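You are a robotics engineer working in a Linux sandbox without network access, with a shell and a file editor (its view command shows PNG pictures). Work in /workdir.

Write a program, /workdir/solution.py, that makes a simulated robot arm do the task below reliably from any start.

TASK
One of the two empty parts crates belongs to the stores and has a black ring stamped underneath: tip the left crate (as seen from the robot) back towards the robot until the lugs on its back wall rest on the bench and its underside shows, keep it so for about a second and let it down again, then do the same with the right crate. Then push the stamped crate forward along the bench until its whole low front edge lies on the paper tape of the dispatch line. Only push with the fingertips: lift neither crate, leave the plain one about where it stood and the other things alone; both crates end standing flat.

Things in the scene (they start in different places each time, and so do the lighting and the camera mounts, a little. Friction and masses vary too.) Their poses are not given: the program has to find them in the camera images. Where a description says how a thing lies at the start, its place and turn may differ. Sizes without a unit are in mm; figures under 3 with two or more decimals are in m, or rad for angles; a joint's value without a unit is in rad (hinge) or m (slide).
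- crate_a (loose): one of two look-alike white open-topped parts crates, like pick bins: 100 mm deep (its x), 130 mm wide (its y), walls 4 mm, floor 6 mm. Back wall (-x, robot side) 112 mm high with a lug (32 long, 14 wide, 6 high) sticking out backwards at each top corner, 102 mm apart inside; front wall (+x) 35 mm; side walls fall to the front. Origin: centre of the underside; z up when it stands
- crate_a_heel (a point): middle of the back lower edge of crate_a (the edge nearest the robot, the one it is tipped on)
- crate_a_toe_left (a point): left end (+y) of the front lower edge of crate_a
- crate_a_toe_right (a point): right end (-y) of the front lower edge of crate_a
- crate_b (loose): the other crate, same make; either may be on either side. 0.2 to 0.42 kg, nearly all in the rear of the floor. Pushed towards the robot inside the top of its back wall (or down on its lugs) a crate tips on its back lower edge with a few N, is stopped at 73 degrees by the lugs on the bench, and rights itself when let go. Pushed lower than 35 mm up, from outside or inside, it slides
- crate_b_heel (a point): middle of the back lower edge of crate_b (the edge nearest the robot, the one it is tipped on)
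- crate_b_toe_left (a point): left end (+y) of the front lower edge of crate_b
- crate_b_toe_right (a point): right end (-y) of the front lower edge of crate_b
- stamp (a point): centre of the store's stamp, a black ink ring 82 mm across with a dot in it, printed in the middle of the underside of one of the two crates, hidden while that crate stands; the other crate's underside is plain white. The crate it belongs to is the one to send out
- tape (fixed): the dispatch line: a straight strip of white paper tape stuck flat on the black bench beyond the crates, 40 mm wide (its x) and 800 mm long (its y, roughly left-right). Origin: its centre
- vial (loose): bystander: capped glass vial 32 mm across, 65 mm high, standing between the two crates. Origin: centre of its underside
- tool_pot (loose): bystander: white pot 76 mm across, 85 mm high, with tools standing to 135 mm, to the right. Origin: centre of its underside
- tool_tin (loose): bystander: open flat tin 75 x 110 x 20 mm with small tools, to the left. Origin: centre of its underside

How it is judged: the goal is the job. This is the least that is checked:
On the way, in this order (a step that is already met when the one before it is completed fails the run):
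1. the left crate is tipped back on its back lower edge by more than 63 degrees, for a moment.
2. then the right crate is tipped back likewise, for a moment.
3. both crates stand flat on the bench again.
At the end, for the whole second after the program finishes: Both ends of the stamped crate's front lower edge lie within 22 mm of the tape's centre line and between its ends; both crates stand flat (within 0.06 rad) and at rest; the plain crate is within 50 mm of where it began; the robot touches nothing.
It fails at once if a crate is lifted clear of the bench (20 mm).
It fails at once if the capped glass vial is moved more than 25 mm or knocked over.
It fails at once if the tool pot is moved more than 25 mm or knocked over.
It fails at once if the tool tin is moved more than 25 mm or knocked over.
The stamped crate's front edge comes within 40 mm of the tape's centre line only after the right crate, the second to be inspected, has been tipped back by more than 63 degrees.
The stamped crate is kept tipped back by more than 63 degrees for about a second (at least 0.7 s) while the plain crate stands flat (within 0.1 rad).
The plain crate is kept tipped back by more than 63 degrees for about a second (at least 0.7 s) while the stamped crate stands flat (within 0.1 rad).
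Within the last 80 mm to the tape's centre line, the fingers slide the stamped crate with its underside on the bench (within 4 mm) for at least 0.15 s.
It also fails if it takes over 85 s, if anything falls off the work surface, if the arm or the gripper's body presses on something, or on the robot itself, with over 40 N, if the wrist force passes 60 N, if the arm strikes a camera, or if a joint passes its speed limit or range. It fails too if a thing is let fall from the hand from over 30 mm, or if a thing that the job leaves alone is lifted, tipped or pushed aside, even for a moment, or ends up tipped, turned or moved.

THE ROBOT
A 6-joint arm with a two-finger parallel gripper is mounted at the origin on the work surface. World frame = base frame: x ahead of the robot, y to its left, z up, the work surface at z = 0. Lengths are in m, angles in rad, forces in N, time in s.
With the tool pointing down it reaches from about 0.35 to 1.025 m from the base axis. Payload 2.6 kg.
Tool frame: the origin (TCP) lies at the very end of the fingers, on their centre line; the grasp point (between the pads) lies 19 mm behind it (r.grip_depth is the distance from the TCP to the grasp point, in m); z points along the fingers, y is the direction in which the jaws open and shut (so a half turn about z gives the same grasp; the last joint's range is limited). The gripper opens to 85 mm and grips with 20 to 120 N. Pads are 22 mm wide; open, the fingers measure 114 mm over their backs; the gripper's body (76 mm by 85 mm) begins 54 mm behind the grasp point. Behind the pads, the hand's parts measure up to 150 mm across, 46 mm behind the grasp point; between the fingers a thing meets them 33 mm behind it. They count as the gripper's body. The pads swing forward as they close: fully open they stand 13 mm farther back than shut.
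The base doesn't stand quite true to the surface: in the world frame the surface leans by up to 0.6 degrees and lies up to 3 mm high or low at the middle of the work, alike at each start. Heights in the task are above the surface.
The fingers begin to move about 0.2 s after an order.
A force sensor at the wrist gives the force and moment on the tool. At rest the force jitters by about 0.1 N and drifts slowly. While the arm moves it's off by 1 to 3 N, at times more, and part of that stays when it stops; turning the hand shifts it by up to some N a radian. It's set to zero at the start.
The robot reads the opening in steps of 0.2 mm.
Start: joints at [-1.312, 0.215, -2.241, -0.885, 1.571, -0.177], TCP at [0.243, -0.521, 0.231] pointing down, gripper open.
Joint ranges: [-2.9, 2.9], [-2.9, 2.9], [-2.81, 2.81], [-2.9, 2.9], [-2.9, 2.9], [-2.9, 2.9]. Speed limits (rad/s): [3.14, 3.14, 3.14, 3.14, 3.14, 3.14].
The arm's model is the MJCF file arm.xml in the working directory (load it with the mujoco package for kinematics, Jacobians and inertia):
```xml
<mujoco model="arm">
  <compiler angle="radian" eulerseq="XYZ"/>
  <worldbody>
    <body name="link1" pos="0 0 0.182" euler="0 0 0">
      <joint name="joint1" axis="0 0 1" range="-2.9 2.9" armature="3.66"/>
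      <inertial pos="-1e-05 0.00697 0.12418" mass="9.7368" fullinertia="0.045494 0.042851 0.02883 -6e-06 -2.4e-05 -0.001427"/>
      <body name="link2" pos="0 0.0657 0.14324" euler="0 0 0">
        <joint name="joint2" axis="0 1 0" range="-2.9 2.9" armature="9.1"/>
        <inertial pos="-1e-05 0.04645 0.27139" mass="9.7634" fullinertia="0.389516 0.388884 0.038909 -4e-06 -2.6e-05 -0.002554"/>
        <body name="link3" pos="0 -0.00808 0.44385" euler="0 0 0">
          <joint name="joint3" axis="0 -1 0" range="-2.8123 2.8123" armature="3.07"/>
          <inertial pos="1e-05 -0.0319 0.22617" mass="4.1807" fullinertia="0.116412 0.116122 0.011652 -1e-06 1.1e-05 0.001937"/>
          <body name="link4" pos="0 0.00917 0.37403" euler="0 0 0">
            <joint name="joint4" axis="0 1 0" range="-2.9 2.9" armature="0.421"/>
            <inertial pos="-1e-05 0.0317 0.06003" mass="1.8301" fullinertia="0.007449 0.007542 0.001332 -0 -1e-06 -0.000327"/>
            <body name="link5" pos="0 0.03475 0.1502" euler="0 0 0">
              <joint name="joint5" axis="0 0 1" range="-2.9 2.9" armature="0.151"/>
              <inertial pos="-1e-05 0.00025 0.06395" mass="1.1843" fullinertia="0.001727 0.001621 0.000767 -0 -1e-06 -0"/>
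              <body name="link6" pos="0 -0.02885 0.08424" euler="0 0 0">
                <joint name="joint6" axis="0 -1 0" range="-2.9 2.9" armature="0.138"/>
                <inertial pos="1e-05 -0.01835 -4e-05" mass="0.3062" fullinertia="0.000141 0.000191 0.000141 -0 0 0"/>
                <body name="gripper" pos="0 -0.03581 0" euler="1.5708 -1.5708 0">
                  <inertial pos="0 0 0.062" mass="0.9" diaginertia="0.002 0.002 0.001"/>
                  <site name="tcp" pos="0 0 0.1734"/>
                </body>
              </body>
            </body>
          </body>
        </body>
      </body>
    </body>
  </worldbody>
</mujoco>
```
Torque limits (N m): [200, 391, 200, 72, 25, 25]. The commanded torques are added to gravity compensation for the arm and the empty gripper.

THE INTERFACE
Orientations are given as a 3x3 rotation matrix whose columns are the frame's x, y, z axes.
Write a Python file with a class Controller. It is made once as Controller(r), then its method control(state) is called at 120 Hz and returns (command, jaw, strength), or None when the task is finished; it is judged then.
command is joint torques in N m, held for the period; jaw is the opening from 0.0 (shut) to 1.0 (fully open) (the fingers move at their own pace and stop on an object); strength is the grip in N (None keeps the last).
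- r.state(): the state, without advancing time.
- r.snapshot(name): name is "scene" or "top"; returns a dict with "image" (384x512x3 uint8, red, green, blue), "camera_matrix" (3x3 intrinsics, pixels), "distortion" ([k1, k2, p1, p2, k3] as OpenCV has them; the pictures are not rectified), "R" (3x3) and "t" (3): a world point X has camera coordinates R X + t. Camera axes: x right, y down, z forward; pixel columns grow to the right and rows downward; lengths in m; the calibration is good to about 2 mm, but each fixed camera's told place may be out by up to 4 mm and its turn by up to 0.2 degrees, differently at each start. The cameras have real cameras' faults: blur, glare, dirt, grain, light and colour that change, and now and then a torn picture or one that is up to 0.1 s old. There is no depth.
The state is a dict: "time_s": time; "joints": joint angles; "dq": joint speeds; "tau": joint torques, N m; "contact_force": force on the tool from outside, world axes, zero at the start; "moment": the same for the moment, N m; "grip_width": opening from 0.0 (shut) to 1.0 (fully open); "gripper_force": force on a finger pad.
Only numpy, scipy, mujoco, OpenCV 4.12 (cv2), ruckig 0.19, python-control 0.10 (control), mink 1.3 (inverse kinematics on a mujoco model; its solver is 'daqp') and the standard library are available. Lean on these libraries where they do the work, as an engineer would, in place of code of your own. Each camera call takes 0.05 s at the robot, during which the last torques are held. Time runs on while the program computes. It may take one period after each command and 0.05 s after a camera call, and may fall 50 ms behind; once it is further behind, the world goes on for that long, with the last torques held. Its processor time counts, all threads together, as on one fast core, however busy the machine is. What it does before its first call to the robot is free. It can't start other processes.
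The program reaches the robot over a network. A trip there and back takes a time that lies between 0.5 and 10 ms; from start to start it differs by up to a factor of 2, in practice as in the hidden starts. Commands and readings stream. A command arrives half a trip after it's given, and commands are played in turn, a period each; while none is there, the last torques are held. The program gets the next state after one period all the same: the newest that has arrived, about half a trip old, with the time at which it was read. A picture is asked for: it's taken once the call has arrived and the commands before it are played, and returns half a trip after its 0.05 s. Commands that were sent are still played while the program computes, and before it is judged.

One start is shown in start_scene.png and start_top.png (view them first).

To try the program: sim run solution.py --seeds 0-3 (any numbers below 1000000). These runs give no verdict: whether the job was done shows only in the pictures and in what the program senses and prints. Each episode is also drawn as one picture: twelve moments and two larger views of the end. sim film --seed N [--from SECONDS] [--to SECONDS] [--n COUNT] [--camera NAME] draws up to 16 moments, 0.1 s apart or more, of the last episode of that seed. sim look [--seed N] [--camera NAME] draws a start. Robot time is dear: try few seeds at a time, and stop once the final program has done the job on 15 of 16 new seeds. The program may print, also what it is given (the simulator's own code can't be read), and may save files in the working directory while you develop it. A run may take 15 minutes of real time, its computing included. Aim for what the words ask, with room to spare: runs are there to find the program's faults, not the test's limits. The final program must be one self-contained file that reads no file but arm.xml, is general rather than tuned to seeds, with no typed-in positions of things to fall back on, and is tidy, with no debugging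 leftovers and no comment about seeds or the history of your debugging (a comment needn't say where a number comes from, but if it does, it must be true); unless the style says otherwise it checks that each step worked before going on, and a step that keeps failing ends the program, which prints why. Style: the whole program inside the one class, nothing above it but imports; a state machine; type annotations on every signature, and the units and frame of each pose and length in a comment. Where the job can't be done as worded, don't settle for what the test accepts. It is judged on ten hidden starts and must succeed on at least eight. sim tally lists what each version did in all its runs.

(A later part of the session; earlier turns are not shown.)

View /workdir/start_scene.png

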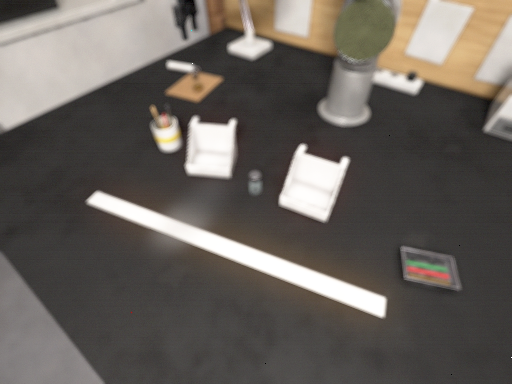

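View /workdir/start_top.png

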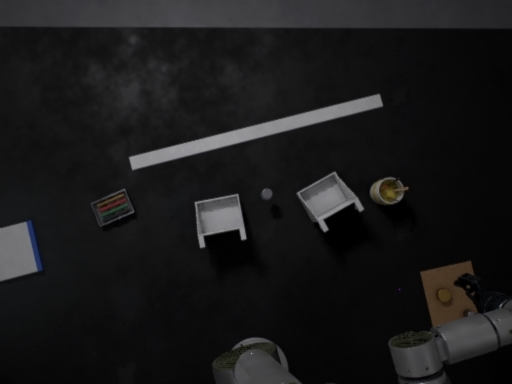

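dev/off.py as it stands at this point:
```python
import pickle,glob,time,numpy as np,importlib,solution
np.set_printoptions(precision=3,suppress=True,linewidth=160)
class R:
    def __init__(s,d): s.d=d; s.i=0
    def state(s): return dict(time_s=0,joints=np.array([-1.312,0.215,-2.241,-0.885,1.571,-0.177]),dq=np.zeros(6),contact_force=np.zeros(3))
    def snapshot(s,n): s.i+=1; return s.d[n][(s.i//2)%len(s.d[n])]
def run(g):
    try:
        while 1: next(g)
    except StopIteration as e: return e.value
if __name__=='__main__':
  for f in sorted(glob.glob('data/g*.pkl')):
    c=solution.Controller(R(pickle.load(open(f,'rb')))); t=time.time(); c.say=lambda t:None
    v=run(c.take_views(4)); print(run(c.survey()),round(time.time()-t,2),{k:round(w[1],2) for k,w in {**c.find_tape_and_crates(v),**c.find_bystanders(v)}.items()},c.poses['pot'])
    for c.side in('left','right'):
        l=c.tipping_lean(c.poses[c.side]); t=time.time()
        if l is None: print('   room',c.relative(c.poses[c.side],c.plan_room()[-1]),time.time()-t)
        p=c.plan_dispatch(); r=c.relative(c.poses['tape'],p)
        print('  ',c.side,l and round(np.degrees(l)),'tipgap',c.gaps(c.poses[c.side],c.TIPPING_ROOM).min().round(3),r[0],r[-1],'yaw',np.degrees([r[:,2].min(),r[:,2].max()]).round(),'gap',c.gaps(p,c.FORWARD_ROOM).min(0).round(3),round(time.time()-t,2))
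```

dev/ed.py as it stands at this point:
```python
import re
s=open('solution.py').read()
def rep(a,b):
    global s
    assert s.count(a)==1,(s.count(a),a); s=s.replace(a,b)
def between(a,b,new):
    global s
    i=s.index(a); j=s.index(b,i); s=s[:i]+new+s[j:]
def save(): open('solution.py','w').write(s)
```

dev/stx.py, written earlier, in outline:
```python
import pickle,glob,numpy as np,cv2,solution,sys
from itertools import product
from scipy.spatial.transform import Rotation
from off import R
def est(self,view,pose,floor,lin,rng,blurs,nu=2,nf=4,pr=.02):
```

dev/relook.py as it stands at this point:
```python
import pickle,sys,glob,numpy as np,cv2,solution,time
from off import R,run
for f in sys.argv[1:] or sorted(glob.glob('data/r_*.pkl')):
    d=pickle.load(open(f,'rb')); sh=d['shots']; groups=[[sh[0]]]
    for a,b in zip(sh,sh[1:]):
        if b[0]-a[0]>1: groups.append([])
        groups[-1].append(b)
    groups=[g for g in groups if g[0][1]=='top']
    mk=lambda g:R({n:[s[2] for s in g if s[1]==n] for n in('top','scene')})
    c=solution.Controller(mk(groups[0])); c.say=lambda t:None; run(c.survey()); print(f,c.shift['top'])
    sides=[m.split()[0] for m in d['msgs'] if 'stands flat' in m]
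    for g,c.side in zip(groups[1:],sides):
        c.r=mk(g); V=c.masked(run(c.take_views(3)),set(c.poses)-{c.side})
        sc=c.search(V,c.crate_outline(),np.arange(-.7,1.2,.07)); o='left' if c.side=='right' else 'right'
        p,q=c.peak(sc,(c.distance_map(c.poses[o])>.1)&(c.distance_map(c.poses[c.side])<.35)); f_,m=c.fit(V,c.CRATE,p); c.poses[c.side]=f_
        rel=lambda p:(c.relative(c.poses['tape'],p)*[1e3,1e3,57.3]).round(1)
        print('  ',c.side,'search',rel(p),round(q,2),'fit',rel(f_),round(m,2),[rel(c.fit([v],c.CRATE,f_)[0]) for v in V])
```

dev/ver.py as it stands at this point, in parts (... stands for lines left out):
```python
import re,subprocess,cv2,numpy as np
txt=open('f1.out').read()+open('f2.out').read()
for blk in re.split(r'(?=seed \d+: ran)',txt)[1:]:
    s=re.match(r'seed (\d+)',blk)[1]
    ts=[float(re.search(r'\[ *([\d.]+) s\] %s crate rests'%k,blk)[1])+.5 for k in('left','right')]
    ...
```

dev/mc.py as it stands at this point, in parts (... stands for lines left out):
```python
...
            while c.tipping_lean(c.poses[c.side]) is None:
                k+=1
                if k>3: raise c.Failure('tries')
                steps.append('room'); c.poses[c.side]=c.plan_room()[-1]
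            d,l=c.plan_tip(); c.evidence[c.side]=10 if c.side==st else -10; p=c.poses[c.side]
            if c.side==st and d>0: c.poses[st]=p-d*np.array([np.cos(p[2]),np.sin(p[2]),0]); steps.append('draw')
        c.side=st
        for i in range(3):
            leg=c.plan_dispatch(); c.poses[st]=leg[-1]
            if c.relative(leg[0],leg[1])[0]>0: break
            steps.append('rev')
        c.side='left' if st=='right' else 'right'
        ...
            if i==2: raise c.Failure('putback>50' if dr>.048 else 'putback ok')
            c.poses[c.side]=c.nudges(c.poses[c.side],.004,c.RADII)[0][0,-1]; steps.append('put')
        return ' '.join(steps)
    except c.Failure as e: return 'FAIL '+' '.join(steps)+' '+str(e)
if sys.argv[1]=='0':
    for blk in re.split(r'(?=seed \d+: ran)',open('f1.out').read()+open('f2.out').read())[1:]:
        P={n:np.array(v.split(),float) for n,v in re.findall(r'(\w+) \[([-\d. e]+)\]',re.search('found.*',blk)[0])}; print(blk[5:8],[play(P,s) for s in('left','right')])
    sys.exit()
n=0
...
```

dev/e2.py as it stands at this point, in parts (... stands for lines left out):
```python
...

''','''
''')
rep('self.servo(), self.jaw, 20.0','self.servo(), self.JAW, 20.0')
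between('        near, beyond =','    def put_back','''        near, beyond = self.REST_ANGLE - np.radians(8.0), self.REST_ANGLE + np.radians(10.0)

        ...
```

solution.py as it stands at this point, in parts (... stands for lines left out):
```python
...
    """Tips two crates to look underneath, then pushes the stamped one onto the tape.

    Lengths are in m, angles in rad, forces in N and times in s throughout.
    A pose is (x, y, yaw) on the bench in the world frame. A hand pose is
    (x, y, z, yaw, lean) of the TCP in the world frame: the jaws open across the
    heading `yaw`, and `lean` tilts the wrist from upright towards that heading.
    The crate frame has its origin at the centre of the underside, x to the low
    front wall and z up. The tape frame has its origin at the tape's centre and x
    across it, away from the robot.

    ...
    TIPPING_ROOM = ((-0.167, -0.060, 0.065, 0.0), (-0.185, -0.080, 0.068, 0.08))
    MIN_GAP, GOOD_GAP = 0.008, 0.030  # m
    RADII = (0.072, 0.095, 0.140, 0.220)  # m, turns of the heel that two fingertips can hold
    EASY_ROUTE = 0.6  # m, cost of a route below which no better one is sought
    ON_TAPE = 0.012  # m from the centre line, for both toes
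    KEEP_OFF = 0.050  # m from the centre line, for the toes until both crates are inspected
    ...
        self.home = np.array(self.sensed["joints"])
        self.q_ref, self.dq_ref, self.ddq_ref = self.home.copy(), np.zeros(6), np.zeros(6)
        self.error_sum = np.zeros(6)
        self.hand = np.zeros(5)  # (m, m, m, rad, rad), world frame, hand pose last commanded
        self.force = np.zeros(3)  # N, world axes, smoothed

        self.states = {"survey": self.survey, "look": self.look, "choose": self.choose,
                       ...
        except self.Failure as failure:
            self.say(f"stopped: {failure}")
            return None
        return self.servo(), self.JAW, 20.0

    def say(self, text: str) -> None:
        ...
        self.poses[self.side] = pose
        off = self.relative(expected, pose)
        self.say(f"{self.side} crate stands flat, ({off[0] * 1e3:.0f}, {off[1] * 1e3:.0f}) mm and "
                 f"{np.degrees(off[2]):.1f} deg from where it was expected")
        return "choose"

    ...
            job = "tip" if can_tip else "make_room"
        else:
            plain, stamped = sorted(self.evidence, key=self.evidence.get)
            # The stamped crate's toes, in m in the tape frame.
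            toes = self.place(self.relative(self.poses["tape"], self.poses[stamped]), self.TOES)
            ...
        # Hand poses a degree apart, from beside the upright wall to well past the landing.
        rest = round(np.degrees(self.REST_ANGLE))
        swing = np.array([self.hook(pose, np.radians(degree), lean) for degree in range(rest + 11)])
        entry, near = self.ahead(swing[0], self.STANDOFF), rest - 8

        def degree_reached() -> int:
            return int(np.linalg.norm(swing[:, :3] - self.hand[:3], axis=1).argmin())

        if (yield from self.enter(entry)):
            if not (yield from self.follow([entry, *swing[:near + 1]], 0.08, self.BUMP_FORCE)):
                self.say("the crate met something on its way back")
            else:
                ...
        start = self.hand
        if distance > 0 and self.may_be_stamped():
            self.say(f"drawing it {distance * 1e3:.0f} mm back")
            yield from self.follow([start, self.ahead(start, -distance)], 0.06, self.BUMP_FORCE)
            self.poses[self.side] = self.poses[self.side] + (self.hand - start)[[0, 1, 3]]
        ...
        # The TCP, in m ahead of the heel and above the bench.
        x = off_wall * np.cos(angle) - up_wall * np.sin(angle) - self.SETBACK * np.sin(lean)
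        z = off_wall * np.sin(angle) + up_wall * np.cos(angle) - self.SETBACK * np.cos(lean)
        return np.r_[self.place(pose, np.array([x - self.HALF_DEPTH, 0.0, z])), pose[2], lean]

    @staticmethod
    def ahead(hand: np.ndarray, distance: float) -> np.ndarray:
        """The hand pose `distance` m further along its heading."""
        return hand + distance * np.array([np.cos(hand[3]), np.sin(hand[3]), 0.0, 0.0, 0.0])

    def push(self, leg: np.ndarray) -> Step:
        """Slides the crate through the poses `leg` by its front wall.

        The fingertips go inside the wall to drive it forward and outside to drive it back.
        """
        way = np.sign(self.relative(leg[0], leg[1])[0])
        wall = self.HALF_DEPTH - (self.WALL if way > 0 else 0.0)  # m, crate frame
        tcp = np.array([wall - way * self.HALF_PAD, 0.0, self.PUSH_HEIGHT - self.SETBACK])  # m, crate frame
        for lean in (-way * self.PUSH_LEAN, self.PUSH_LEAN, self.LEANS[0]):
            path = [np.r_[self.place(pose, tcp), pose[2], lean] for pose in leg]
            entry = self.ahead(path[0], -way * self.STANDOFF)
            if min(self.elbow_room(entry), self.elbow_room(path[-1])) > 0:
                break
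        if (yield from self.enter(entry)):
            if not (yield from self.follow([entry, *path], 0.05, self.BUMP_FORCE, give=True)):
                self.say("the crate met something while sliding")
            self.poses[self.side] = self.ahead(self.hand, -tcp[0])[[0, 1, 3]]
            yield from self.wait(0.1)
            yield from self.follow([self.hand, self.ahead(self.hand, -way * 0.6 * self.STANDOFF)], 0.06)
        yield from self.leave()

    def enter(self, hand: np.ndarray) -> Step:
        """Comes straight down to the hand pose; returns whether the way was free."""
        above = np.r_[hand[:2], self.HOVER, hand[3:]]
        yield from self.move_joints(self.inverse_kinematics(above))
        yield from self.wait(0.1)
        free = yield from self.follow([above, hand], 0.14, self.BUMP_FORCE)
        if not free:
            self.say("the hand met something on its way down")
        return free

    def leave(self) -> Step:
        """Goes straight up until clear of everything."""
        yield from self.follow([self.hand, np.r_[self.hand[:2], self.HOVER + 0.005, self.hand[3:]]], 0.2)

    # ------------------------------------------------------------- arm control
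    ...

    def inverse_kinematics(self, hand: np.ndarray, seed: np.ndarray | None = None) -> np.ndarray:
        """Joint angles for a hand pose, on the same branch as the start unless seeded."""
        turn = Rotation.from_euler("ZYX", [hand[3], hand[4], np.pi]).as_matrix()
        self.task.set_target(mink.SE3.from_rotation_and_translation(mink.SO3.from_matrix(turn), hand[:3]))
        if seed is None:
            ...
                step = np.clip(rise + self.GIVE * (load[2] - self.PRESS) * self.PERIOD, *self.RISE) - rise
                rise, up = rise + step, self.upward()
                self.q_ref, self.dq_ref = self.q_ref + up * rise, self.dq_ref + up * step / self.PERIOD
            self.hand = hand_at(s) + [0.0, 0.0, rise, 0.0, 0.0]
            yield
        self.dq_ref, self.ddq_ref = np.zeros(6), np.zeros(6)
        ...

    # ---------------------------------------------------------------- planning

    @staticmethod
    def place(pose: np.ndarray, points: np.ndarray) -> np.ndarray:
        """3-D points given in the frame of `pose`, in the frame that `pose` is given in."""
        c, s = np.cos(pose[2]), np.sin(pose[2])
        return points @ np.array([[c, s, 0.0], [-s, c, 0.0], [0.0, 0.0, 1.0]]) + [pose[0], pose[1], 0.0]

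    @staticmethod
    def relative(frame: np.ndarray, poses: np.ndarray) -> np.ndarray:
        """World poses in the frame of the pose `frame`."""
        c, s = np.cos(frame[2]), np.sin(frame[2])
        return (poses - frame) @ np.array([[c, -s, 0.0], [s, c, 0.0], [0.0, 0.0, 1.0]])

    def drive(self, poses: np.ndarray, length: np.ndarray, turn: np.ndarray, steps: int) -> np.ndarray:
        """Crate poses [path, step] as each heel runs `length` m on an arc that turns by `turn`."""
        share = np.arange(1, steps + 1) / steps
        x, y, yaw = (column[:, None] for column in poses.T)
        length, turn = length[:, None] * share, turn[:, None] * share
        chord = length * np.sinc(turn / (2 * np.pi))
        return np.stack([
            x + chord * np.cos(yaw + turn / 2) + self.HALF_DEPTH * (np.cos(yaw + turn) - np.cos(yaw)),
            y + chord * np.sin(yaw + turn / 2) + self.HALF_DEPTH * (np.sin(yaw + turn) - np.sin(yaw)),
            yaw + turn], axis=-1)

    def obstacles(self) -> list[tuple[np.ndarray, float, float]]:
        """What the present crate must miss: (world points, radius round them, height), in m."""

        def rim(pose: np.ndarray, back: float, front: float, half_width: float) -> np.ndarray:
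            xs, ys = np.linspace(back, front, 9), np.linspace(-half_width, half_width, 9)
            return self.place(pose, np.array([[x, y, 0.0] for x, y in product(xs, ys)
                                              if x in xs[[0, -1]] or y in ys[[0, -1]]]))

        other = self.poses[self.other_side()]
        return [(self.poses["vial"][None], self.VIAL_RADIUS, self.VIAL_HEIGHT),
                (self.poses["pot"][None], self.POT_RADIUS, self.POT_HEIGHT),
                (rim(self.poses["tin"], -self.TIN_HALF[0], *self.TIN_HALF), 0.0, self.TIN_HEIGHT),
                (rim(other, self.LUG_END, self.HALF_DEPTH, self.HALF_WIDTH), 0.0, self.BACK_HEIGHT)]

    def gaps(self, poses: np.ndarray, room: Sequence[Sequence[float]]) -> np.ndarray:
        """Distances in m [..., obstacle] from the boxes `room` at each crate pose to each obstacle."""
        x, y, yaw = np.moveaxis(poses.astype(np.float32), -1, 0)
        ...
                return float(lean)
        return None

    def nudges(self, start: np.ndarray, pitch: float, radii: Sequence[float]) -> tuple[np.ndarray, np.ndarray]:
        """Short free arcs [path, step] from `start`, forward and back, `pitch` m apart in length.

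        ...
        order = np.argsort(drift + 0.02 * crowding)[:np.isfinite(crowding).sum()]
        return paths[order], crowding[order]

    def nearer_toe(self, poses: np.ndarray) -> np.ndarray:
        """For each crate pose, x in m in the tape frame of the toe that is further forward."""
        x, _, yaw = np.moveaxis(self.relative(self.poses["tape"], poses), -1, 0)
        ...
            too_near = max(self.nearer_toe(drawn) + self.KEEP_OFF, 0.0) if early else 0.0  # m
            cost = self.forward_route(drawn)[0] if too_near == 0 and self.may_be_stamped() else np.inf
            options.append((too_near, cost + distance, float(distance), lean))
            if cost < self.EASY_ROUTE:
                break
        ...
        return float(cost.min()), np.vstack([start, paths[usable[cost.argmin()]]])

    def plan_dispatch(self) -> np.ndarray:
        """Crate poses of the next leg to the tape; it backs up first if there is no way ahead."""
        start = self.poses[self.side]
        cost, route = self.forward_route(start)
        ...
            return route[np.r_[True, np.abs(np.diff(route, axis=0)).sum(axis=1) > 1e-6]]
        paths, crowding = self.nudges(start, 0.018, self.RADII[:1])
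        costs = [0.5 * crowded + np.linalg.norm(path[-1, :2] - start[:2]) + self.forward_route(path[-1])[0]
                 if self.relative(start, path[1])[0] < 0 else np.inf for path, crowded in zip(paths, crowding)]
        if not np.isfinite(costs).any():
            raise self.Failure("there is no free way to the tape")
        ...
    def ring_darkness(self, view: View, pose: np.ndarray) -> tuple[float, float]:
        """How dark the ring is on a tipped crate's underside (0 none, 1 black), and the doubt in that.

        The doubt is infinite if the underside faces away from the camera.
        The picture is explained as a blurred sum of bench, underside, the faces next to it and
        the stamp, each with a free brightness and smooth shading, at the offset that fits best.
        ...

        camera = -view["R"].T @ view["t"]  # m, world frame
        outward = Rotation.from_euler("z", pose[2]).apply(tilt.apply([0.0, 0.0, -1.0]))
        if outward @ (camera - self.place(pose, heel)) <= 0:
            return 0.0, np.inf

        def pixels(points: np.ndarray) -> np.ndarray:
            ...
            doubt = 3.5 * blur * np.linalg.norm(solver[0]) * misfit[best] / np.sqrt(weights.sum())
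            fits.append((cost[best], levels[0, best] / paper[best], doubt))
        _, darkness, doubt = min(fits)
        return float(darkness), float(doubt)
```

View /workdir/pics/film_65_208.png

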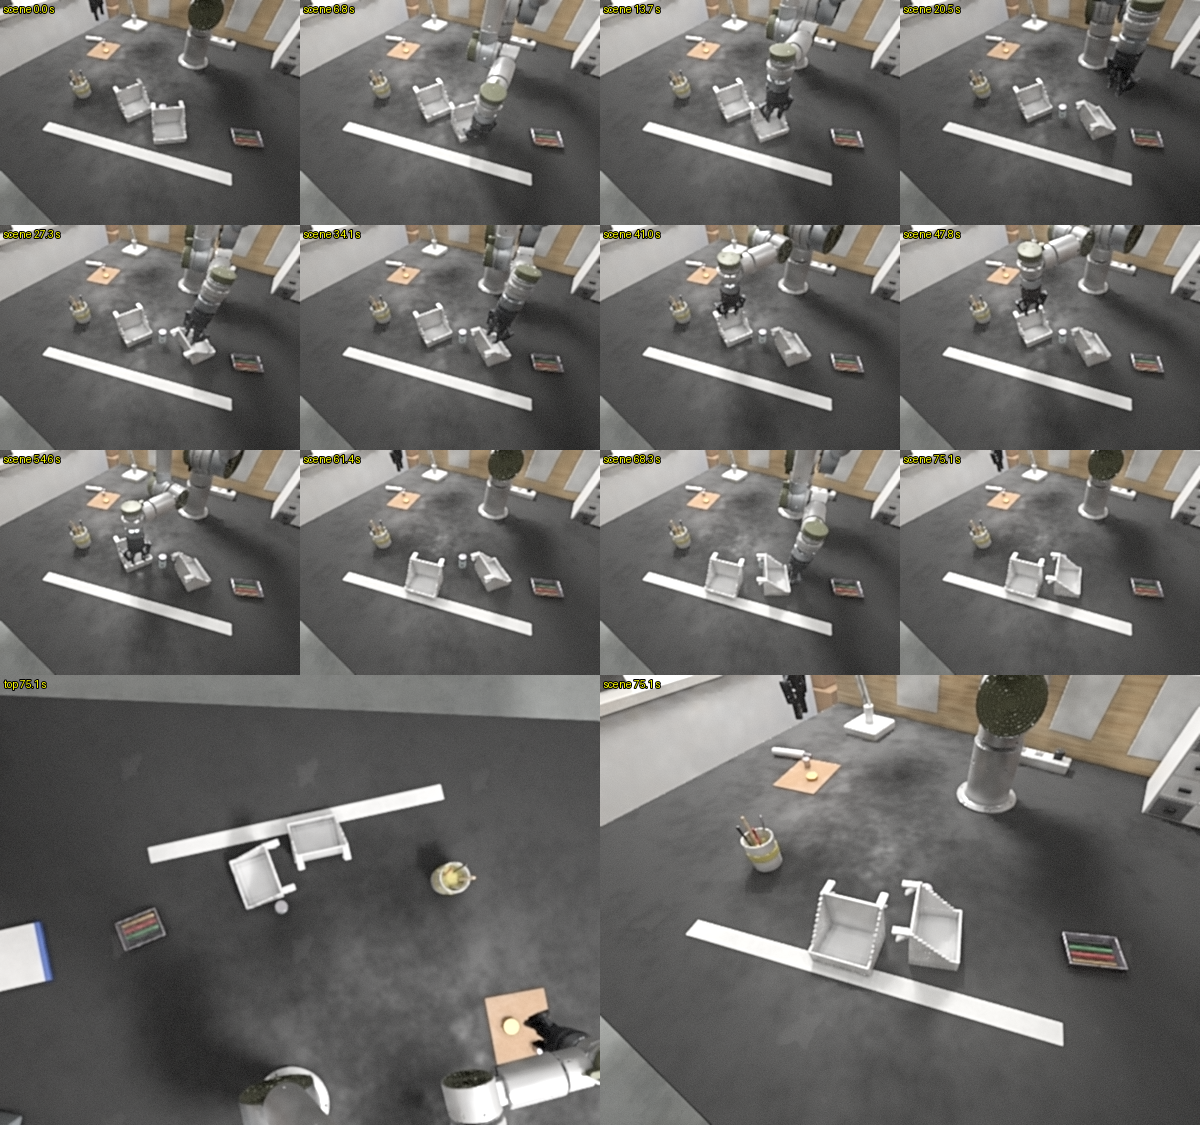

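```bash
cd /workdir; sim run solution.py --seeds 300-307 > dev/f1.out 2>&1; grep -v "printed\|found\|drawn\|rests" dev/f1.out | sed 's/peaks (.*limit)//; s/from where it was expected//'
```

```text
seed 300: ran (73.78 s, 1.76 s of it while the program computed)
  : {'wrist_N': 9.28, 'joint_speed': 0.48}
    [ 11.0 s] left crate stands flat, (2, -3) mm and 0.4 deg 
    [ 19.9 s] left crate stands flat, (1, -2) mm and 0.2 deg 
    [ 32.0 s] left crate stands flat, (-1, -0) mm and -0.3 deg 
    [ 39.8 s] ring darkness 0.00 +- inf
    [ 45.9 s] left crate stands flat, (-1, -0) mm and -0.3 deg 
    [ 53.1 s] ring darkness 1.07 +- 0.36
    [ 58.7 s] right crate stands flat, (-0, 0) mm and -0.2 deg 
    [ 68.6 s] right crate stands flat, (-0, 2) mm and 0.3 deg 
    [ 72.5 s] stopped: the path is out of the arm's reach
seed 301: ran (39.5 s, 1.11 s of it while the program computed)
  : {'wrist_N': 9.73, 'joint_speed': 0.48}
    [  9.1 s] ring darkness 0.02 +- 0.23
    [ 14.9 s] left crate stands flat, (-1, 0) mm and 0.3 deg 
    [ 21.8 s] ring darkness 0.77 +- 0.13
    [ 27.3 s] right crate stands flat, (-1, 1) mm and 0.2 deg 
    [ 38.0 s] right crate stands flat, (-0, 1) mm and 1.0 deg 
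    [ 38.2 s] done: the right crate's toes are [-1.  1.] mm from the tape's centre line
seed 302: ran (58.0 s, 1.55 s of it while the program computed)
  : {'wrist_N': 8.78, 'joint_speed': 0.48}
    [  1.9 s] the only room to tip the left crate is near the tape, so it goes there early
    [ 12.1 s] left crate stands flat, (1, -0) mm and 0.3 deg 
    [ 19.4 s] ring darkness -0.00 +- 0.23
    [ 25.0 s] left crate stands flat, (-0, 0) mm and 0.3 deg 
    [ 32.1 s] ring darkness -0.05 +- 0.10
    [ 37.6 s] right crate stands flat, (-0, -0) mm and -0.4 deg 
    [ 47.8 s] left crate stands flat, (2, -1) mm and 0.4 deg 
    [ 56.5 s] left crate stands flat, (1, -0) mm and 0.6 deg 
    [ 56.7 s] done: the left crate's toes are [0. 2.] mm from the tape's centre line
seed 303: ran (40.28 s, 1.06 s of it while the program computed)
  : {'wrist_N': 9.86, 'joint_speed': 0.48}
    [  9.2 s] ring darkness -0.01 +- 0.18
    [ 15.0 s] left crate stands flat, (-2, -1) mm and -0.7 deg 
    [ 22.1 s] ring darkness 1.06 +- 0.13
    [ 27.6 s] right crate stands flat, (-0, -0) mm and -0.3 deg 
    [ 38.8 s] right crate stands flat, (-1, 2) mm and 0.5 deg 
    [ 39.0 s] done: the right crate's toes are [-2. -1.] mm from the tape's centre line
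seed 304: ran (41.81 s, 1.34 s of it while the program computed)
  : {'wrist_N': 8.8, 'joint_speed': 0.48}
    [  9.4 s] ring darkness 0.90 +- 0.18
    [ 15.3 s] left crate stands flat, (-0, 0) mm and -0.0 deg 
    [ 22.2 s] ring darkness -0.02 +- 0.12
    [ 27.5 s] right crate stands flat, (-0, 0) mm and 0.1 deg 
    [ 40.3 s] left crate stands flat, (-1, -0) mm and -0.6 deg 
    [ 40.5 s] done: the left crate's toes are [-0. -2.] mm from the tape's centre line
seed 305: ran (41.58 s, 1.18 s of it while the program computed)
  : {'wrist_N': 9.2, 'joint_speed': 0.48}
    [  9.2 s] ring darkness -0.30 +- 0.30
    [ 15.0 s] left crate stands flat, (-0, -0) mm and -0.2 deg 
    [ 21.9 s] ring darkness 1.03 +- 0.29
    [ 27.2 s] right crate stands flat, (-0, -0) mm and -0.3 deg 
    [ 40.1 s] right crate stands flat, (-1, 0) mm and 0.0 deg 
    [ 40.3 s] done: the right crate's toes are [-1. -1.] mm from the tape's centre line
seed 306: ran (68.41 s, 2.27 s of it while the program computed)
  : {'wrist_N': 9.12, 'joint_speed': 0.48}
    [ 11.5 s] left crate stands flat, (1, -3) mm and 0.0 deg 
    [ 22.7 s] left crate stands flat, (0, 0) mm and 0.2 deg 
    [ 30.1 s] ring darkness 0.00 +- inf
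    [ 35.9 s] left crate stands flat, (-0, -0) mm and 0.0 deg 
    [ 43.1 s] ring darkness 1.05 +- 0.16
    [ 43.1 s] drawing it 48 mm back
    [ 49.6 s] right crate stands flat, (-1, 1) mm and 0.1 deg 
    [ 63.3 s] right crate stands flat, (1, 2) mm and 0.7 deg 
    [ 67.1 s] stopped: the path is out of the arm's reach
seed 307: ran (73.8 s, 1.65 s of it while the program computed)
  : {'wrist_N': 9.3, 'joint_speed': 0.48}
    [ 10.5 s] left crate stands flat, (3, -4) mm and -0.8 deg 
    [ 21.8 s] left crate stands flat, (3, -5) mm and -0.4 deg 
    [ 29.4 s] ring darkness 0.00 +- inf
    [ 35.2 s] left crate stands flat, (-0, -0) mm and -0.3 deg 
    [ 42.2 s] ring darkness 0.95 +- 0.21
    [ 47.6 s] right crate stands flat, (-0, -0) mm and -0.0 deg 
    [ 61.4 s] right crate stands flat, (1, 1) mm and 0.7 deg 
    [ 72.3 s] left crate stands flat, (3, 1) mm and -0.2 deg 
    [ 72.5 s] done: the right crate's toes are [-0.  1.] mm from the tape's centre line
8 run
```

```bash
cd /workdir; cp dev/f1.out dev/g300.out; python - <<'E'
import re,cv2,numpy as np,sys,subprocess
sys.path.insert(0,'dev'); import solution; from off import R
txt=open('dev/f1.out').read(); E=[]
film=lambda a:cv2.imread(subprocess.run(('sim film '+a).split(),capture_output=True,text=True).stdout.split()[-1])
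for blk in re.split(r'(?=seed \d+: ran)',txt)[1:]:
    s=blk[5:8]
    if s not in('300','302','306','307'): continue
    c=solution.Controller(R(None)); c.poses={n:np.array(v.split(),float) for n,v in re.findall(r'(\w+) \[([-\d. e]+)\]',re.search('found.*',blk)[0])}
    c.side='left'; print(s,c.poses['left'],'tape frame',c.relative(c.poses['tape'],c.poses[c.side]),'gaps',c.gaps(c.poses[c.side],c.FORWARD_ROOM),'tip',c.gaps(c.poses[c.side],c.TIPPING_ROOM),{k:c.relative(c.poses[c.side],c.poses[k]) for k in('vial','tin','right')})
    B=film(f'--seed {s} --from 0 --to 1 --n 2 --camera top'); e=cv2.resize(B[80:330,80:560],None,fx=2,fy=2); cv2.putText(e,s,(3,18),0,.6,(0,255,255),2); E.append(e)
A=film('--seed 302 --from 19 --to 31.7 --n 2'); E+=[cv2.resize(A[60:310,60:540],None,fx=2,fy=2),cv2.resize(A[60:310,660:1140],None,fx=2,fy=2)]
cv2.imwrite('dev/z.png',np.vstack([np.hstack(E[i:i+2]) for i in(0,2,4)]))
E
```

View /workdir/dev/z.png

```text
300 [0.641 0.11  0.506] tape frame [-0.057  0.121  0.298] gaps [0.03  0.431 0.166 0.032] tip [-0.016  0.373  0.177  0.019] {'vial': array([-0.096, -0.038, -0.506]), 'tin': array([ 0.023,  0.294, -0.956]), 'right': array([-0.123, -0.168,  0.479])}
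302 [0.618 0.094 0.403] tape frame [-0.084  0.111  0.149] gaps [0.031 0.311 0.22  0.027] tip [-0.016  0.276  0.234  0.032] {'vial': array([-0.097, -0.028, -0.403]), 'tin': array([ 0.032,  0.351, -0.753]), 'right': array([-0.059, -0.176,  0.537])}
306 [0.522 0.134 0.658] tape frame [-0.126  0.186  0.359] gaps [0.059 0.4   0.142 0.035] tip [0.057 0.344 0.186 0.   ] {'vial': array([-0.065, -0.138, -0.658]), 'tin': array([ 0.105,  0.254, -0.308]), 'right': array([-0.164, -0.112,  0.066])}
307 [0.552 0.093 0.657] tape frame [-0.135  0.127  0.353] gaps [0.036 0.314 0.177 0.132] tip [-0.012  0.26   0.229  0.029] {'vial': array([-0.102, -0.069, -0.657]), 'tin': array([ 0.139,  0.283, -0.207]), 'right': array([-0.267, -0.121, -0.039])}
```

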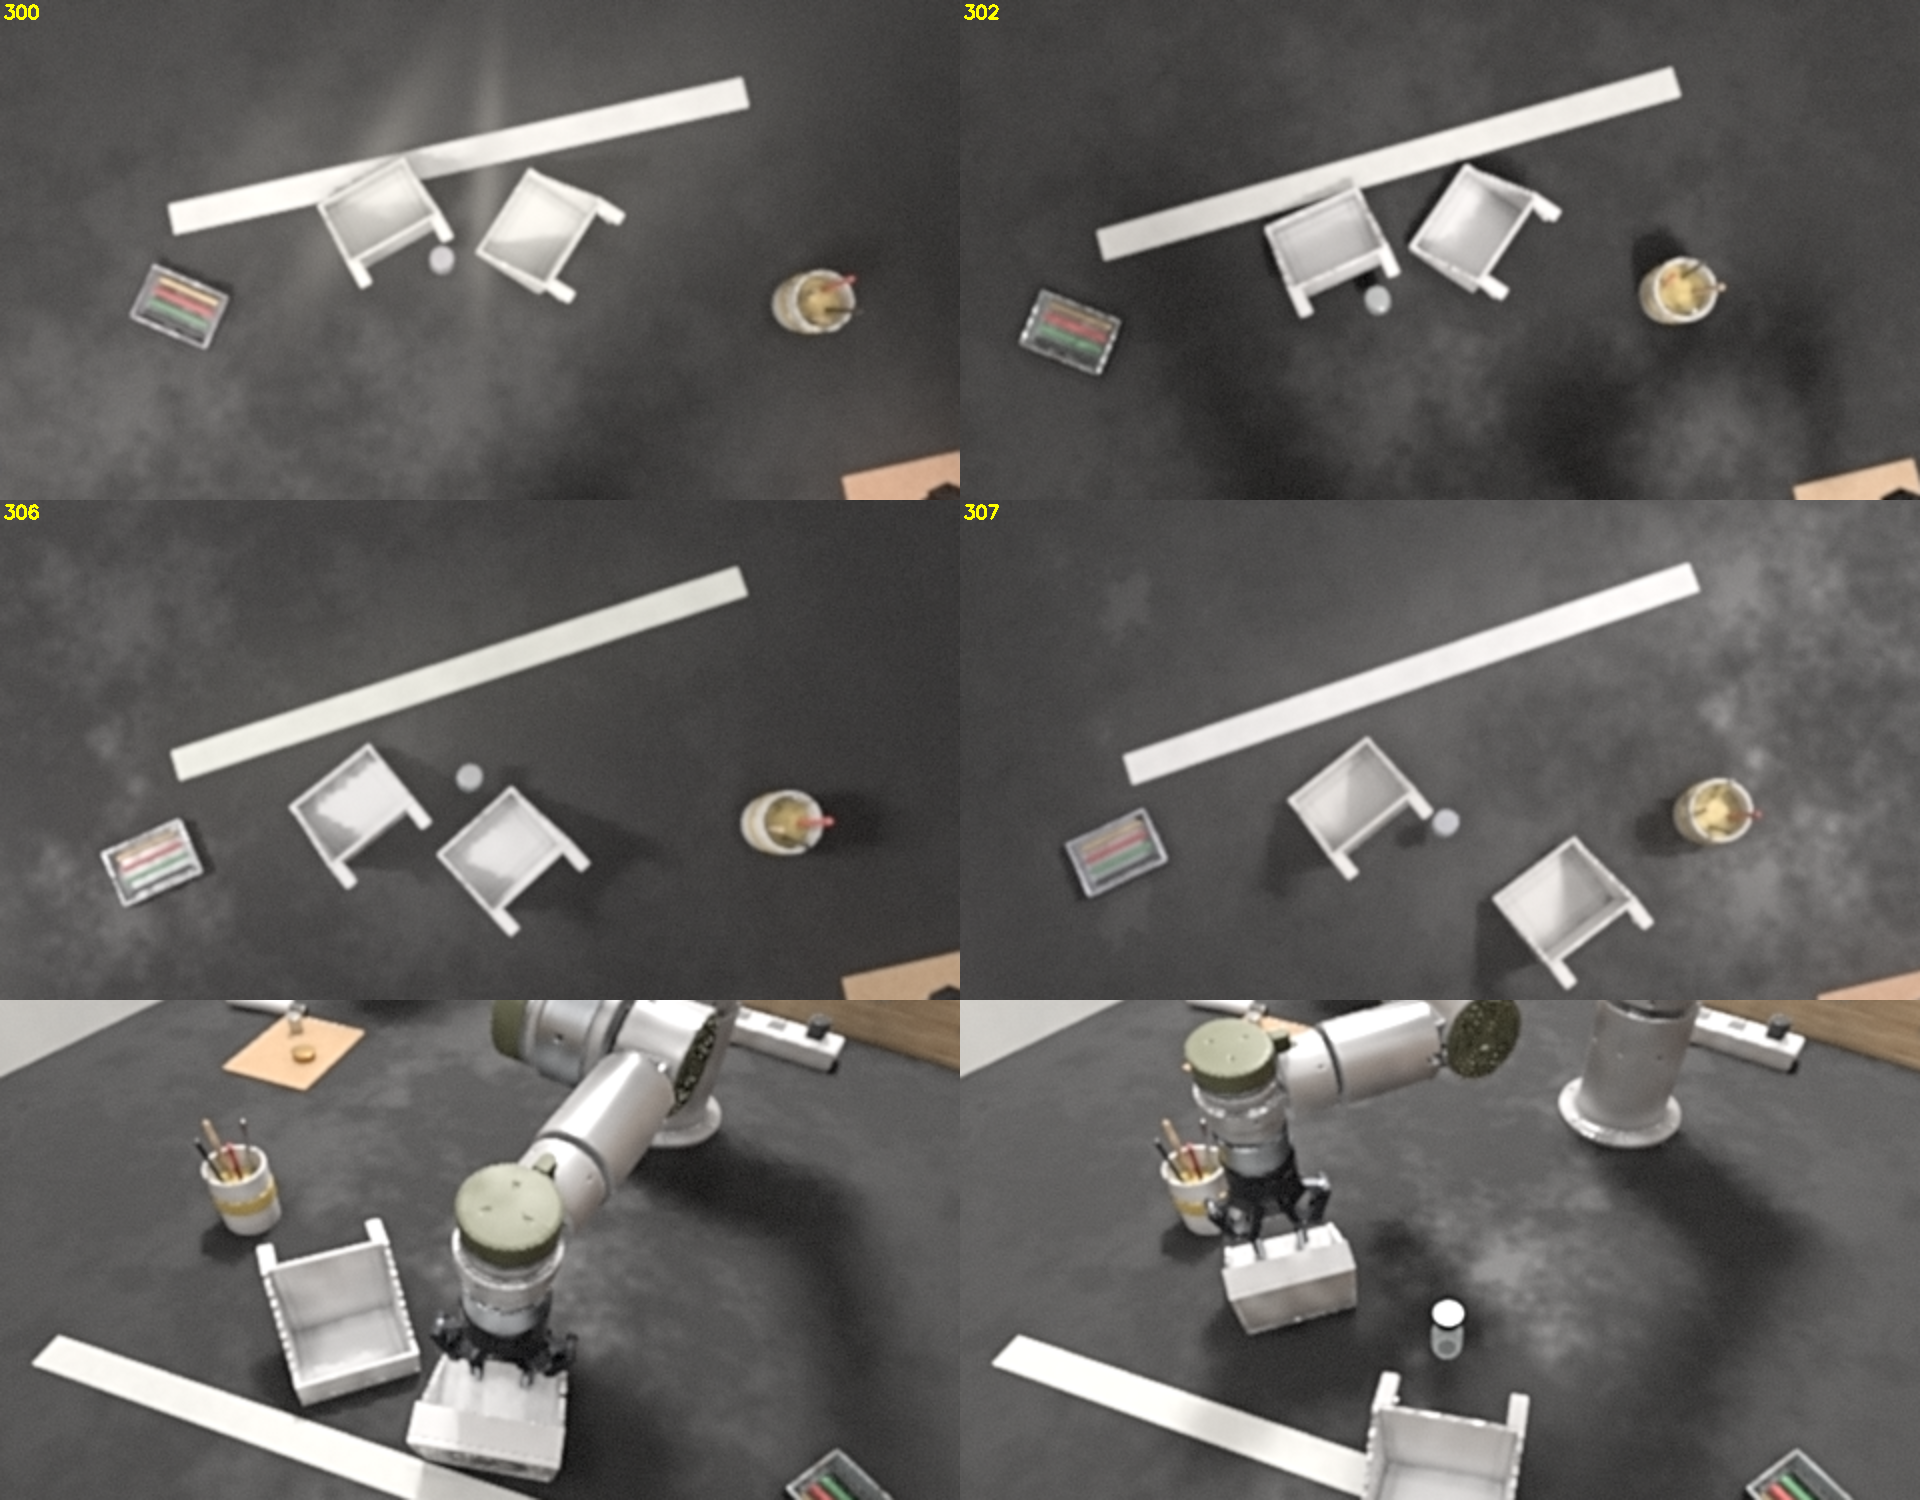

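```bash
cd /workdir/dev; cat > e13.py <<'E'
from ed import *
import ed
between('''    A pose is (x, y, yaw)''','''    The crate frame has''','''    A pose is (x, y, yaw) on the bench in the world frame. A hand pose is
    (x, y, z, yaw, lean, roll) of the TCP in the world frame: the jaws open across the
    heading `yaw`, `lean` tilts the wrist from upright towards that heading, and `roll`
    tilts it to the right of it.
''')
rep('np.zeros(5)  # (m, m, m, rad, rad)','np.zeros(6)  # (m, m, m, rad, rad, rad)')
rep('''        self.force = np.zeros(3)''','''        self.jaw = self.JAW
        self.force = np.zeros(3)''')
rep('self.servo(), self.JAW, 20.0','self.servo(), self.jaw, 20.0')
rep('pose[2], lean]\n\n    @staticmethod','pose[2], lean, 0.0]\n\n    @staticmethod')
between('    @staticmethod\n    def ahead','    def enter','''    @staticmethod
    def moved(hand: np.ndarray, ahead: float, left: float = 0.0) -> np.ndarray:
        """The hand pose shifted by `ahead` m along its heading and `left` m across it."""
        c, s = np.cos(hand[3]), np.sin(hand[3])
        return hand + [ahead * c - left * s, ahead * s + left * c, 0.0, 0.0, 0.0, 0.0]

    def push(self, leg: np.ndarray) -> Step:
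        """Slides the crate through the poses `leg`.

        Two fingertips go inside the front wall to drive it forward and outside to drive it back.
        To drive it sideways the shut fingers go inside a side wall, abreast of the centre of mass.
        """
        way = self.way_of(leg)
        # `tcp` is where the TCP rides, in m in the crate frame; `tilts` are (lean, roll) in rad to try.
        if way[1]:
            self.jaw = 0.0
            tcp = self.SIDE_TCP * [1.0, way[1], 1.0]
            tilts = [(lean, way[1] * self.SIDE_ROLL) for lean in self.LEANS[2:]]
            standoff = -self.SIDE_STANDOFF * way
        else:
            self.jaw = self.JAW
            wall = self.HALF_DEPTH - (self.WALL if way[0] > 0 else 0.0)
            tcp = np.array([wall - way[0] * self.HALF_PAD, 0.0, self.PUSH_HEIGHT - self.SETBACK])
            tilts = [(lean, 0.0) for lean in (-way[0] * self.PUSH_LEAN, self.PUSH_LEAN, self.LEANS[0])]
            standoff = -self.STANDOFF * way
        for tilt in tilts:
            path = [np.r_[self.place(pose, tcp), pose[2], tilt] for pose in leg]
            entry = self.moved(path[0], *standoff)
            if min(self.elbow_room(entry), self.elbow_room(path[-1])) > 0:
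                break
        if (yield from self.enter(entry)):
            if not (yield from self.follow([entry, *path], 0.05, self.BUMP_FORCE, give=True)):
                self.say("the crate met something while sliding")
            self.poses[self.side] = self.moved(self.hand, *-tcp[:2])[[0, 1, 3]]
            yield from self.wait(0.1)
            yield from self.follow([self.hand, self.moved(self.hand, *0.6 * standoff)], 0.06)
        yield from self.leave()

''')
ed.s=ed.s.replace('self.ahead(','self.moved(')
rep('''        if (yield from self.enter(entry)):
            if not (yield from self.follow([entry, *swing''','''        self.jaw = self.JAW
        if (yield from self.enter(entry)):
            if not (yield from self.follow([entry, *swing''')
rep('[hand[3], hand[4], np.pi]','[hand[3], hand[4], hand[5] + np.pi]')
rep('[0.0, 0.0, rise, 0.0, 0.0]','[0.0, 0.0, rise, 0.0, 0.0, 0.0]')
rep('''    LEANS =''','''    # Pushing to the left: the TCP in m in the crate frame, the roll in rad that keeps the
    # knuckles off the wall, and the standoff in m that keeps them off the opposite one.
    SIDE_TCP, SIDE_ROLL, SIDE_STANDOFF = np.array([-0.025, 0.052, 0.044]), np.radians(27.0), 0.010
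    LEANS =''')
rep('''    EASY_ROUTE''','''    MAX_TURN = 0.6  # rad, most that a nudge may turn a crate from how it first stood
    EASY_ROUTE''')
between('    def nudges','    def nearer_toe','''    def way_of(self, leg: np.ndarray) -> np.ndarray:
        """Unit vector in the crate frame: whether a leg sets off forward, back, left or right."""
        ahead, left, _ = self.relative(leg[0], leg[1])
        return np.array([0.0, np.sign(left)] if abs(left) > 3 * abs(ahead) else [np.sign(ahead), 0.0])

    def nudges(self, start: np.ndarray, pitch: float, radii: Sequence[float]) -> tuple[np.ndarray, np.ndarray]:
        """Short free moves [path, step] from `start`, `pitch` m apart in length: arcs and side shifts.

        They come with their crowding, and those that end nearest the crate's first pose come first.
        """
        bends = [0.0] + [sign / radius for radius in radii for sign in (-1, 1)]
        lengths = np.arange(max(pitch, 0.008), 0.125, pitch)  # m
        lengths = np.r_[lengths, -lengths]
        length, bend = np.array(list(product(lengths, bends))).T
        arcs = self.drive(np.tile(start, (len(length), 1)), length, length * bend, 12)
        left = np.array([-np.sin(start[2]), np.cos(start[2]), 0.0])
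        shifts = start + np.outer(lengths, np.arange(1, 13) / 12)[..., None] * left
        paths = np.insert(np.concatenate([shifts, arcs]), 0, start, axis=1)
        backs = len(shifts) + len(arcs) // 2
        crowding = np.r_[self.crowding(paths[:backs], self.FORWARD_ROOM),
                         self.crowding(paths[backs:], self.REVERSE_ROOM)]
        change = paths[:, -1] - self.first_poses[self.side]
        crowding[np.abs(change[:, 2]) > self.MAX_TURN] = np.inf
        cost = np.linalg.norm(change[:, :2], axis=1) + 0.06 * np.abs(change[:, 2]) + 0.02 * crowding  # m
        order = np.argsort(cost)[:np.isfinite(cost).sum()]
        return paths[order], crowding[order]

''')
rep('if self.relative(start, path[1])[0] < 0 else','if self.way_of(path)[0] <= 0 else')
rep('it backs up first if there is no way ahead','with no way ahead it first goes back or aside')
rep('''        if outward @ (camera - self.place(pose, heel)) <= 0:
''','''        sight = camera - self.place(pose, heel)
        facing = outward @ sight / np.linalg.norm(sight)
        if facing <= 0:
''')
rep('return float(darkness), float(doubt)','return float(darkness), float(np.hypot(doubt, (0.1 / facing) ** 2))')
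rep('The doubt is infinite if the underside faces away from the camera.','The doubt grows as the view gets more grazing, and is infinite if the underside faces away.')
save()
E
python e13.py; sed -i "s/if c.relative(leg\[0\],leg\[1\])\[0\]>0: break/if c.way_of(leg)[0]>0: break/; s/steps.append('room'); c.poses\[c.side\]=c.plan_room()\[-1\]/leg=c.plan_room(); c.poses[c.side]=leg[-1]; steps.append('side' if c.way_of(leg)[1] else 'arc')/; s/except c.Failure as e/except (c.Failure,IndexError) as e/" mc.py
export OMP_NUM_THREADS=1 OPENBLAS_NUM_THREADS=1; for i in 1 2 3; do python mc.py $i > mc$i.out 2>&1 & done; python mc.py 0; python - <<'E'
from stx import *
print([(n,side,int(l),np.round(c.ring_darkness(v,p),2).tolist()) for n,side,v,p,c.shift,l in S])
E
wait; cat mc[123].out | sort | uniq -c | sort -rn; cd ..; cat solution.py dev/devtail.py > dev.py; sim run dev.py --seeds 300 | grep -v printed; sim film --seed 300 --from 4 --to 8 --n 6
```

```text
300 ['side draw', 'side put']
301 ['', '']
302 ['side draw', 'side put']
303 ['draw', '']
304 ['', '']
305 ['draw', '']
306 ['side', 'side draw put']
307 ['side', 'side put']
208 ['side', 'side put']
209 ['', '']
210 ['', '']
211 ['draw', '']
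212 ['', '']
213 ['', '']
214 ['draw', '']
215 ['', '']
[('400_301', 'left', 1, [1.04, 0.35]), ('400_301', 'right', 0, [-0.16, 0.21]), ('442_167', 'left', 0, [-0.04, 0.08]), ('442_167', 'right', 1, [1.05, 0.1]), ('455_282', 'left', 1, [0.81, 0.19]), ('455_282', 'right', 0, [-0.01, 0.1]), ('481_239', 'left', 0, [-0.0, 0.13]), ('481_239', 'right', 1, [0.96, 0.15]), ('520_97', 'left', 0, [-0.04, 0.15]), ('520_97', 'right', 1, [1.0, 0.2]), ('522_238', 'left', 1, [1.32, 0.89]), ('522_238', 'right', 0, [0.0, inf]), ('522_238', 'left', 1, [1.03, 0.59]), ('536_232', 'left', 1, [0.89, 0.28]), ('536_232', 'right', 0, [-0.01, 0.12]), ('541_215', 'left', 0, [0.09, 0.22]), ('541_215', 'right', 1, [0.76, 0.21]), ('542_274', 'left', 0, [-0.05, 0.33]), ('542_274', 'right', 1, [0.47, 1.73]), ('544_157', 'left', 0, [-0.14, 0.23]), ('544_157', 'right', 1, [0.9, 0.22]), ('545_190', 'left', 1, [0.94, 0.96]), ('545_190', 'right', 0, [0.03, 0.18]), ('561_286', 'left', 0, [0.13, 0.41]), ('561_286', 'right', 1, [1.17, 0.25]), ('614_173', 'left', 0, [-0.02, 0.3]), ('614_173', 'right', 1, [1.02, 0.25]), ('614_60', 'left', 0, [-0.03, 0.18]), ('614_60', 'right', 1, [0.89, 0.2]), ('619_157', 'left', 1, [0.84, 0.38]), ('619_157', 'right', 0, [0.06, 0.15])]
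    446 
     87 draw
     44 arc
     42 side
     31 side put
     20 arc put
      5 side draw
      3 arc side put
      3 arc side
      2 tmax 3
      2 side side put
      2 draw side put
      2 draw arc
      1 tmax 2
      1 side side arc put
      1 side rev
      1 side draw put
      1 side arc put
      1 rev
      1 draw side
      1 arc side arc
      1 arc rev
      1 arc arc rev
      1 arc arc put
      1 arc arc draw put
      1 arc arc
      1 FAIL arc put put putback ok
seed 300: ran (64.84 s, 1.27 s of it while the program computed)
  peaks (forces smoothed over 0.04 s; joint_speed as a share of its limit): {'wrist_N': 9.35, 'joint_speed': 0.48}
    [  1.4 s] found tape [0.722 0.003 0.208], right [ 0.615 -0.096  0.985], left [0.641 0.11  0.506], vial [0.576 0.03  0.   ], pot [ 0.513 -0.45   0.   ], tin [ 0.519  0.378 -0.45 ]
    [ 10.7 s] left crate stands flat, (-10, -5) mm and -8.7 deg from where it was expected
    [ 16.9 s] left crate rests on its lugs at 74 deg
    [ 17.9 s] ring darkness -0.03 +- 0.24
    [ 23.7 s] left crate stands flat, (-0, 0) mm and 0.2 deg from where it was expected
    [ 29.7 s] right crate rests on its lugs at 75 deg
    [ 30.8 s] ring darkness 1.08 +- 0.38
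    [ 36.4 s] right crate stands flat, (-0, 0) mm and -0.2 deg from where it was expected
    [ 46.2 s] right crate stands flat, (-0, 2) mm and 0.3 deg from where it was expected
    [ 54.7 s] left crate stands flat, (-4, 2) mm and 3.4 deg from where it was expected
    [ 63.4 s] left crate stands flat, (1, -1) mm and -0.2 deg from where it was expected
    [ 63.5 s] stopped: could not put the plain crate back in 2 tries
    saved 641_110
seed 300 drawn, picture: /workdir/pics/film_74_300.png
1 run
picture: /workdir/pics/part_59_300.png
```

View /workdir/pics/part_59_300.png

```bash
cd /workdir/dev; cat > sp.py <<'E'
import pickle,sys,numpy as np,mujoco,solution
from off import R
d=pickle.load(open(f'data/r_{sys.argv[1]}.pkl','rb')); L=d['log']; c=solution.Controller(R(None)); p=d['first'][sys.argv[2]]
print('end',c.relative(p,d['poses'][sys.argv[2]])*[1e3,1e3,57.3])
for r in L[(L[:,0]>float(sys.argv[3]))&(L[:,0]<float(sys.argv[4]))][::10]:
    c.data.qpos[:]=r[1:7]; mujoco.mj_kinematics(c.model,c.data); P=c.data.site_xpos[0]
    if P[2]<.075: print('%.2f'%r[0],(c.relative(p,P)[:2]*1e3).round(1),(P[2]*1e3).round(1),c.place([0,0,-p[2]],r[31:34]).round(1),r[34].round(2))
E
python sp.py 641_110 left 3 9; python relook.py data/r_641_110.pkl | cut -c1-90
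```

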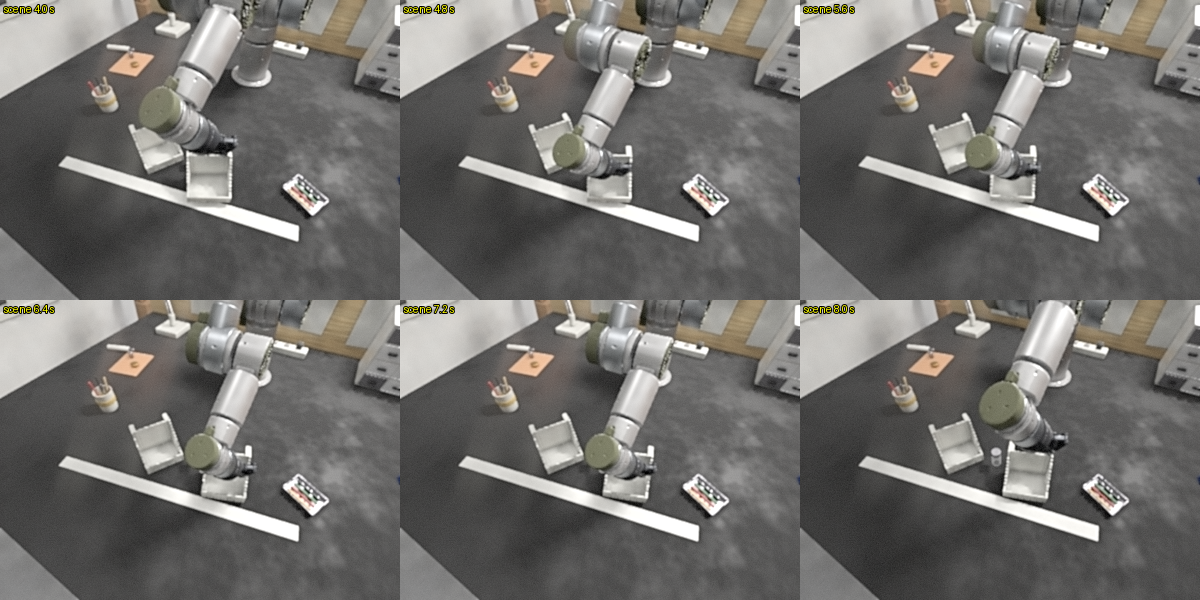

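```text
end [ 3.257 37.066 -0.169]
4.59 [-25.   41.9] 71.0 [ 0.1  0.2 -0.6] 0.0
4.67 [-25.1  42. ] 59.5 [ 0.4 -0.3 -0.5] 0.0
4.76 [-25.4  42.1] 50.3 [ 0.2  0.2 -1.5] 0.0
4.84 [-25.1  41.9] 45.8 [ 0.4  0.2 -0.8] 0.0
4.92 [-24.7  41.7] 44.8 [ 0.4 -0.  -0.3] 0.0
5.01 [-24.7  41.7] 44.7 [ 0.3  0.2 -0.3] 0.0
5.09 [-24.6  42.1] 44.7 [ 0.4 -0.9  0.1] 0.0
5.17 [-24.6  45.7] 44.0 [-0.  -0.6 -0.1] 0.0
5.26 [-24.9  50.4] 43.3 [-0.   0.3 -0.9] 0.0
5.34 [-24.8  53.5] 43.6 [ 0.1 -0.8  0.1] 0.0
5.42 [-24.8  56.4] 43.8 [ 0.3 -1.8 -0.5] -0.0
5.51 [-25.   60.1] 43.8 [ 0.5 -2.1 -0.7] -0.0
5.59 [-25.   64.9] 43.7 [ 0.2 -1.8 -0.4] -0.0
5.67 [-24.9  69.1] 43.8 [-0.1 -1.7 -0.6] -0.0
5.76 [-24.9  73.3] 43.8 [ 0.6 -1.7 -0.3] -0.0
5.84 [-24.9  77.6] 43.8 [ 0.5 -1.6  0.1] -0.0
5.92 [-24.9  81.7] 43.8 [ 0.8 -2.7  0.3] -0.0
6.01 [-25.   85.9] 43.8 [ 0.6 -1.7  0.4] -0.0
6.09 [-25.   90.1] 43.9 [ 0.8 -2.5  0.3] -0.0
6.17 [-25.   94.3] 43.9 [ 0.7 -1.8  0.6] -0.0
6.26 [-25.   98.5] 43.9 [ 0.1 -2.1  0.8] -0.0
6.34 [-25.  102.7] 43.9 [ 0.6 -2.1  0.7] -0.0
6.42 [-25.  106.9] 43.9 [ 0.3 -2.   0.1] -0.0
6.51 [-25.  110.8] 44.0 [ 0.1 -1.6  0.5] -0.0
6.59 [-25.  112.1] 44.0 [ 0.3 -1.4  0.7] -0.0
6.67 [-25.1 112. ] 43.8 [ 0.2 -0.7  0.2] -0.0
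6.76 [-25. 112.] 43.9 [ 0.5 -1.  -0.1] -0.0
6.84 [-25.1 112. ] 43.9 [ 0.4 -0.6 -0. ] -0.0
6.92 [-25.3 110.8] 44.0 [ 0.4  0.3 -0.4] -0.0
7.01 [-25.1 107.9] 44.2 [ 0.2 -0.3 -0.5] -0.0
7.09 [-25.2 106.5] 44.0 [ 0.4 -0.1 -0.6] 0.0
7.17 [-25.2 106.8] 44.0 [ 0.5  0.4 -0.6] 0.0
7.26 [-25.3 106.5] 44.1 [ 0.1 -0.  -1. ] 0.0
7.34 [-25.4 106.7] 46.5 [ 0.4  0.2 -1.3] 0.0
7.42 [-24.9 106.3] 53.9 [ 1.4 -0.2 -1. ] 0.0
7.51 [-24.5 106.2] 65.1 [ 0.3  0.3 -1. ] 0.0
data/r_641_110.pkl [ 0.002 -0.001  0.   ]
   left search [-85.9 171.    8.2] 0.59 fit [-83.9 171.    8.3] 1.0 [array([-83. , 170.8, 
   left search [-85.9 171.    8.2] 0.59 fit [-84.2 171.1   8.6] 1.0 [array([-83.4, 170.9, 
   right search [-128.4  -74.5   44.3] 0.7 fit [-126.   -75.6   44.4] 0.99 [array([-126. ,
   right search [-56.7 -83.5   4.1] 0.39 fit [-50.2 -88.2   0.3] 0.98 [array([-49.8, -88.9
   left search [-87.3 149.8  12.2] 0.59 fit [-84.8 148.8  12. ] 0.99 [array([-84.2, 148.6,
   left search [-73.1 159.1  20.2] 0.47 fit [-65.5 158.   16.9] 1.0 [array([-64.8, 157.8,
```

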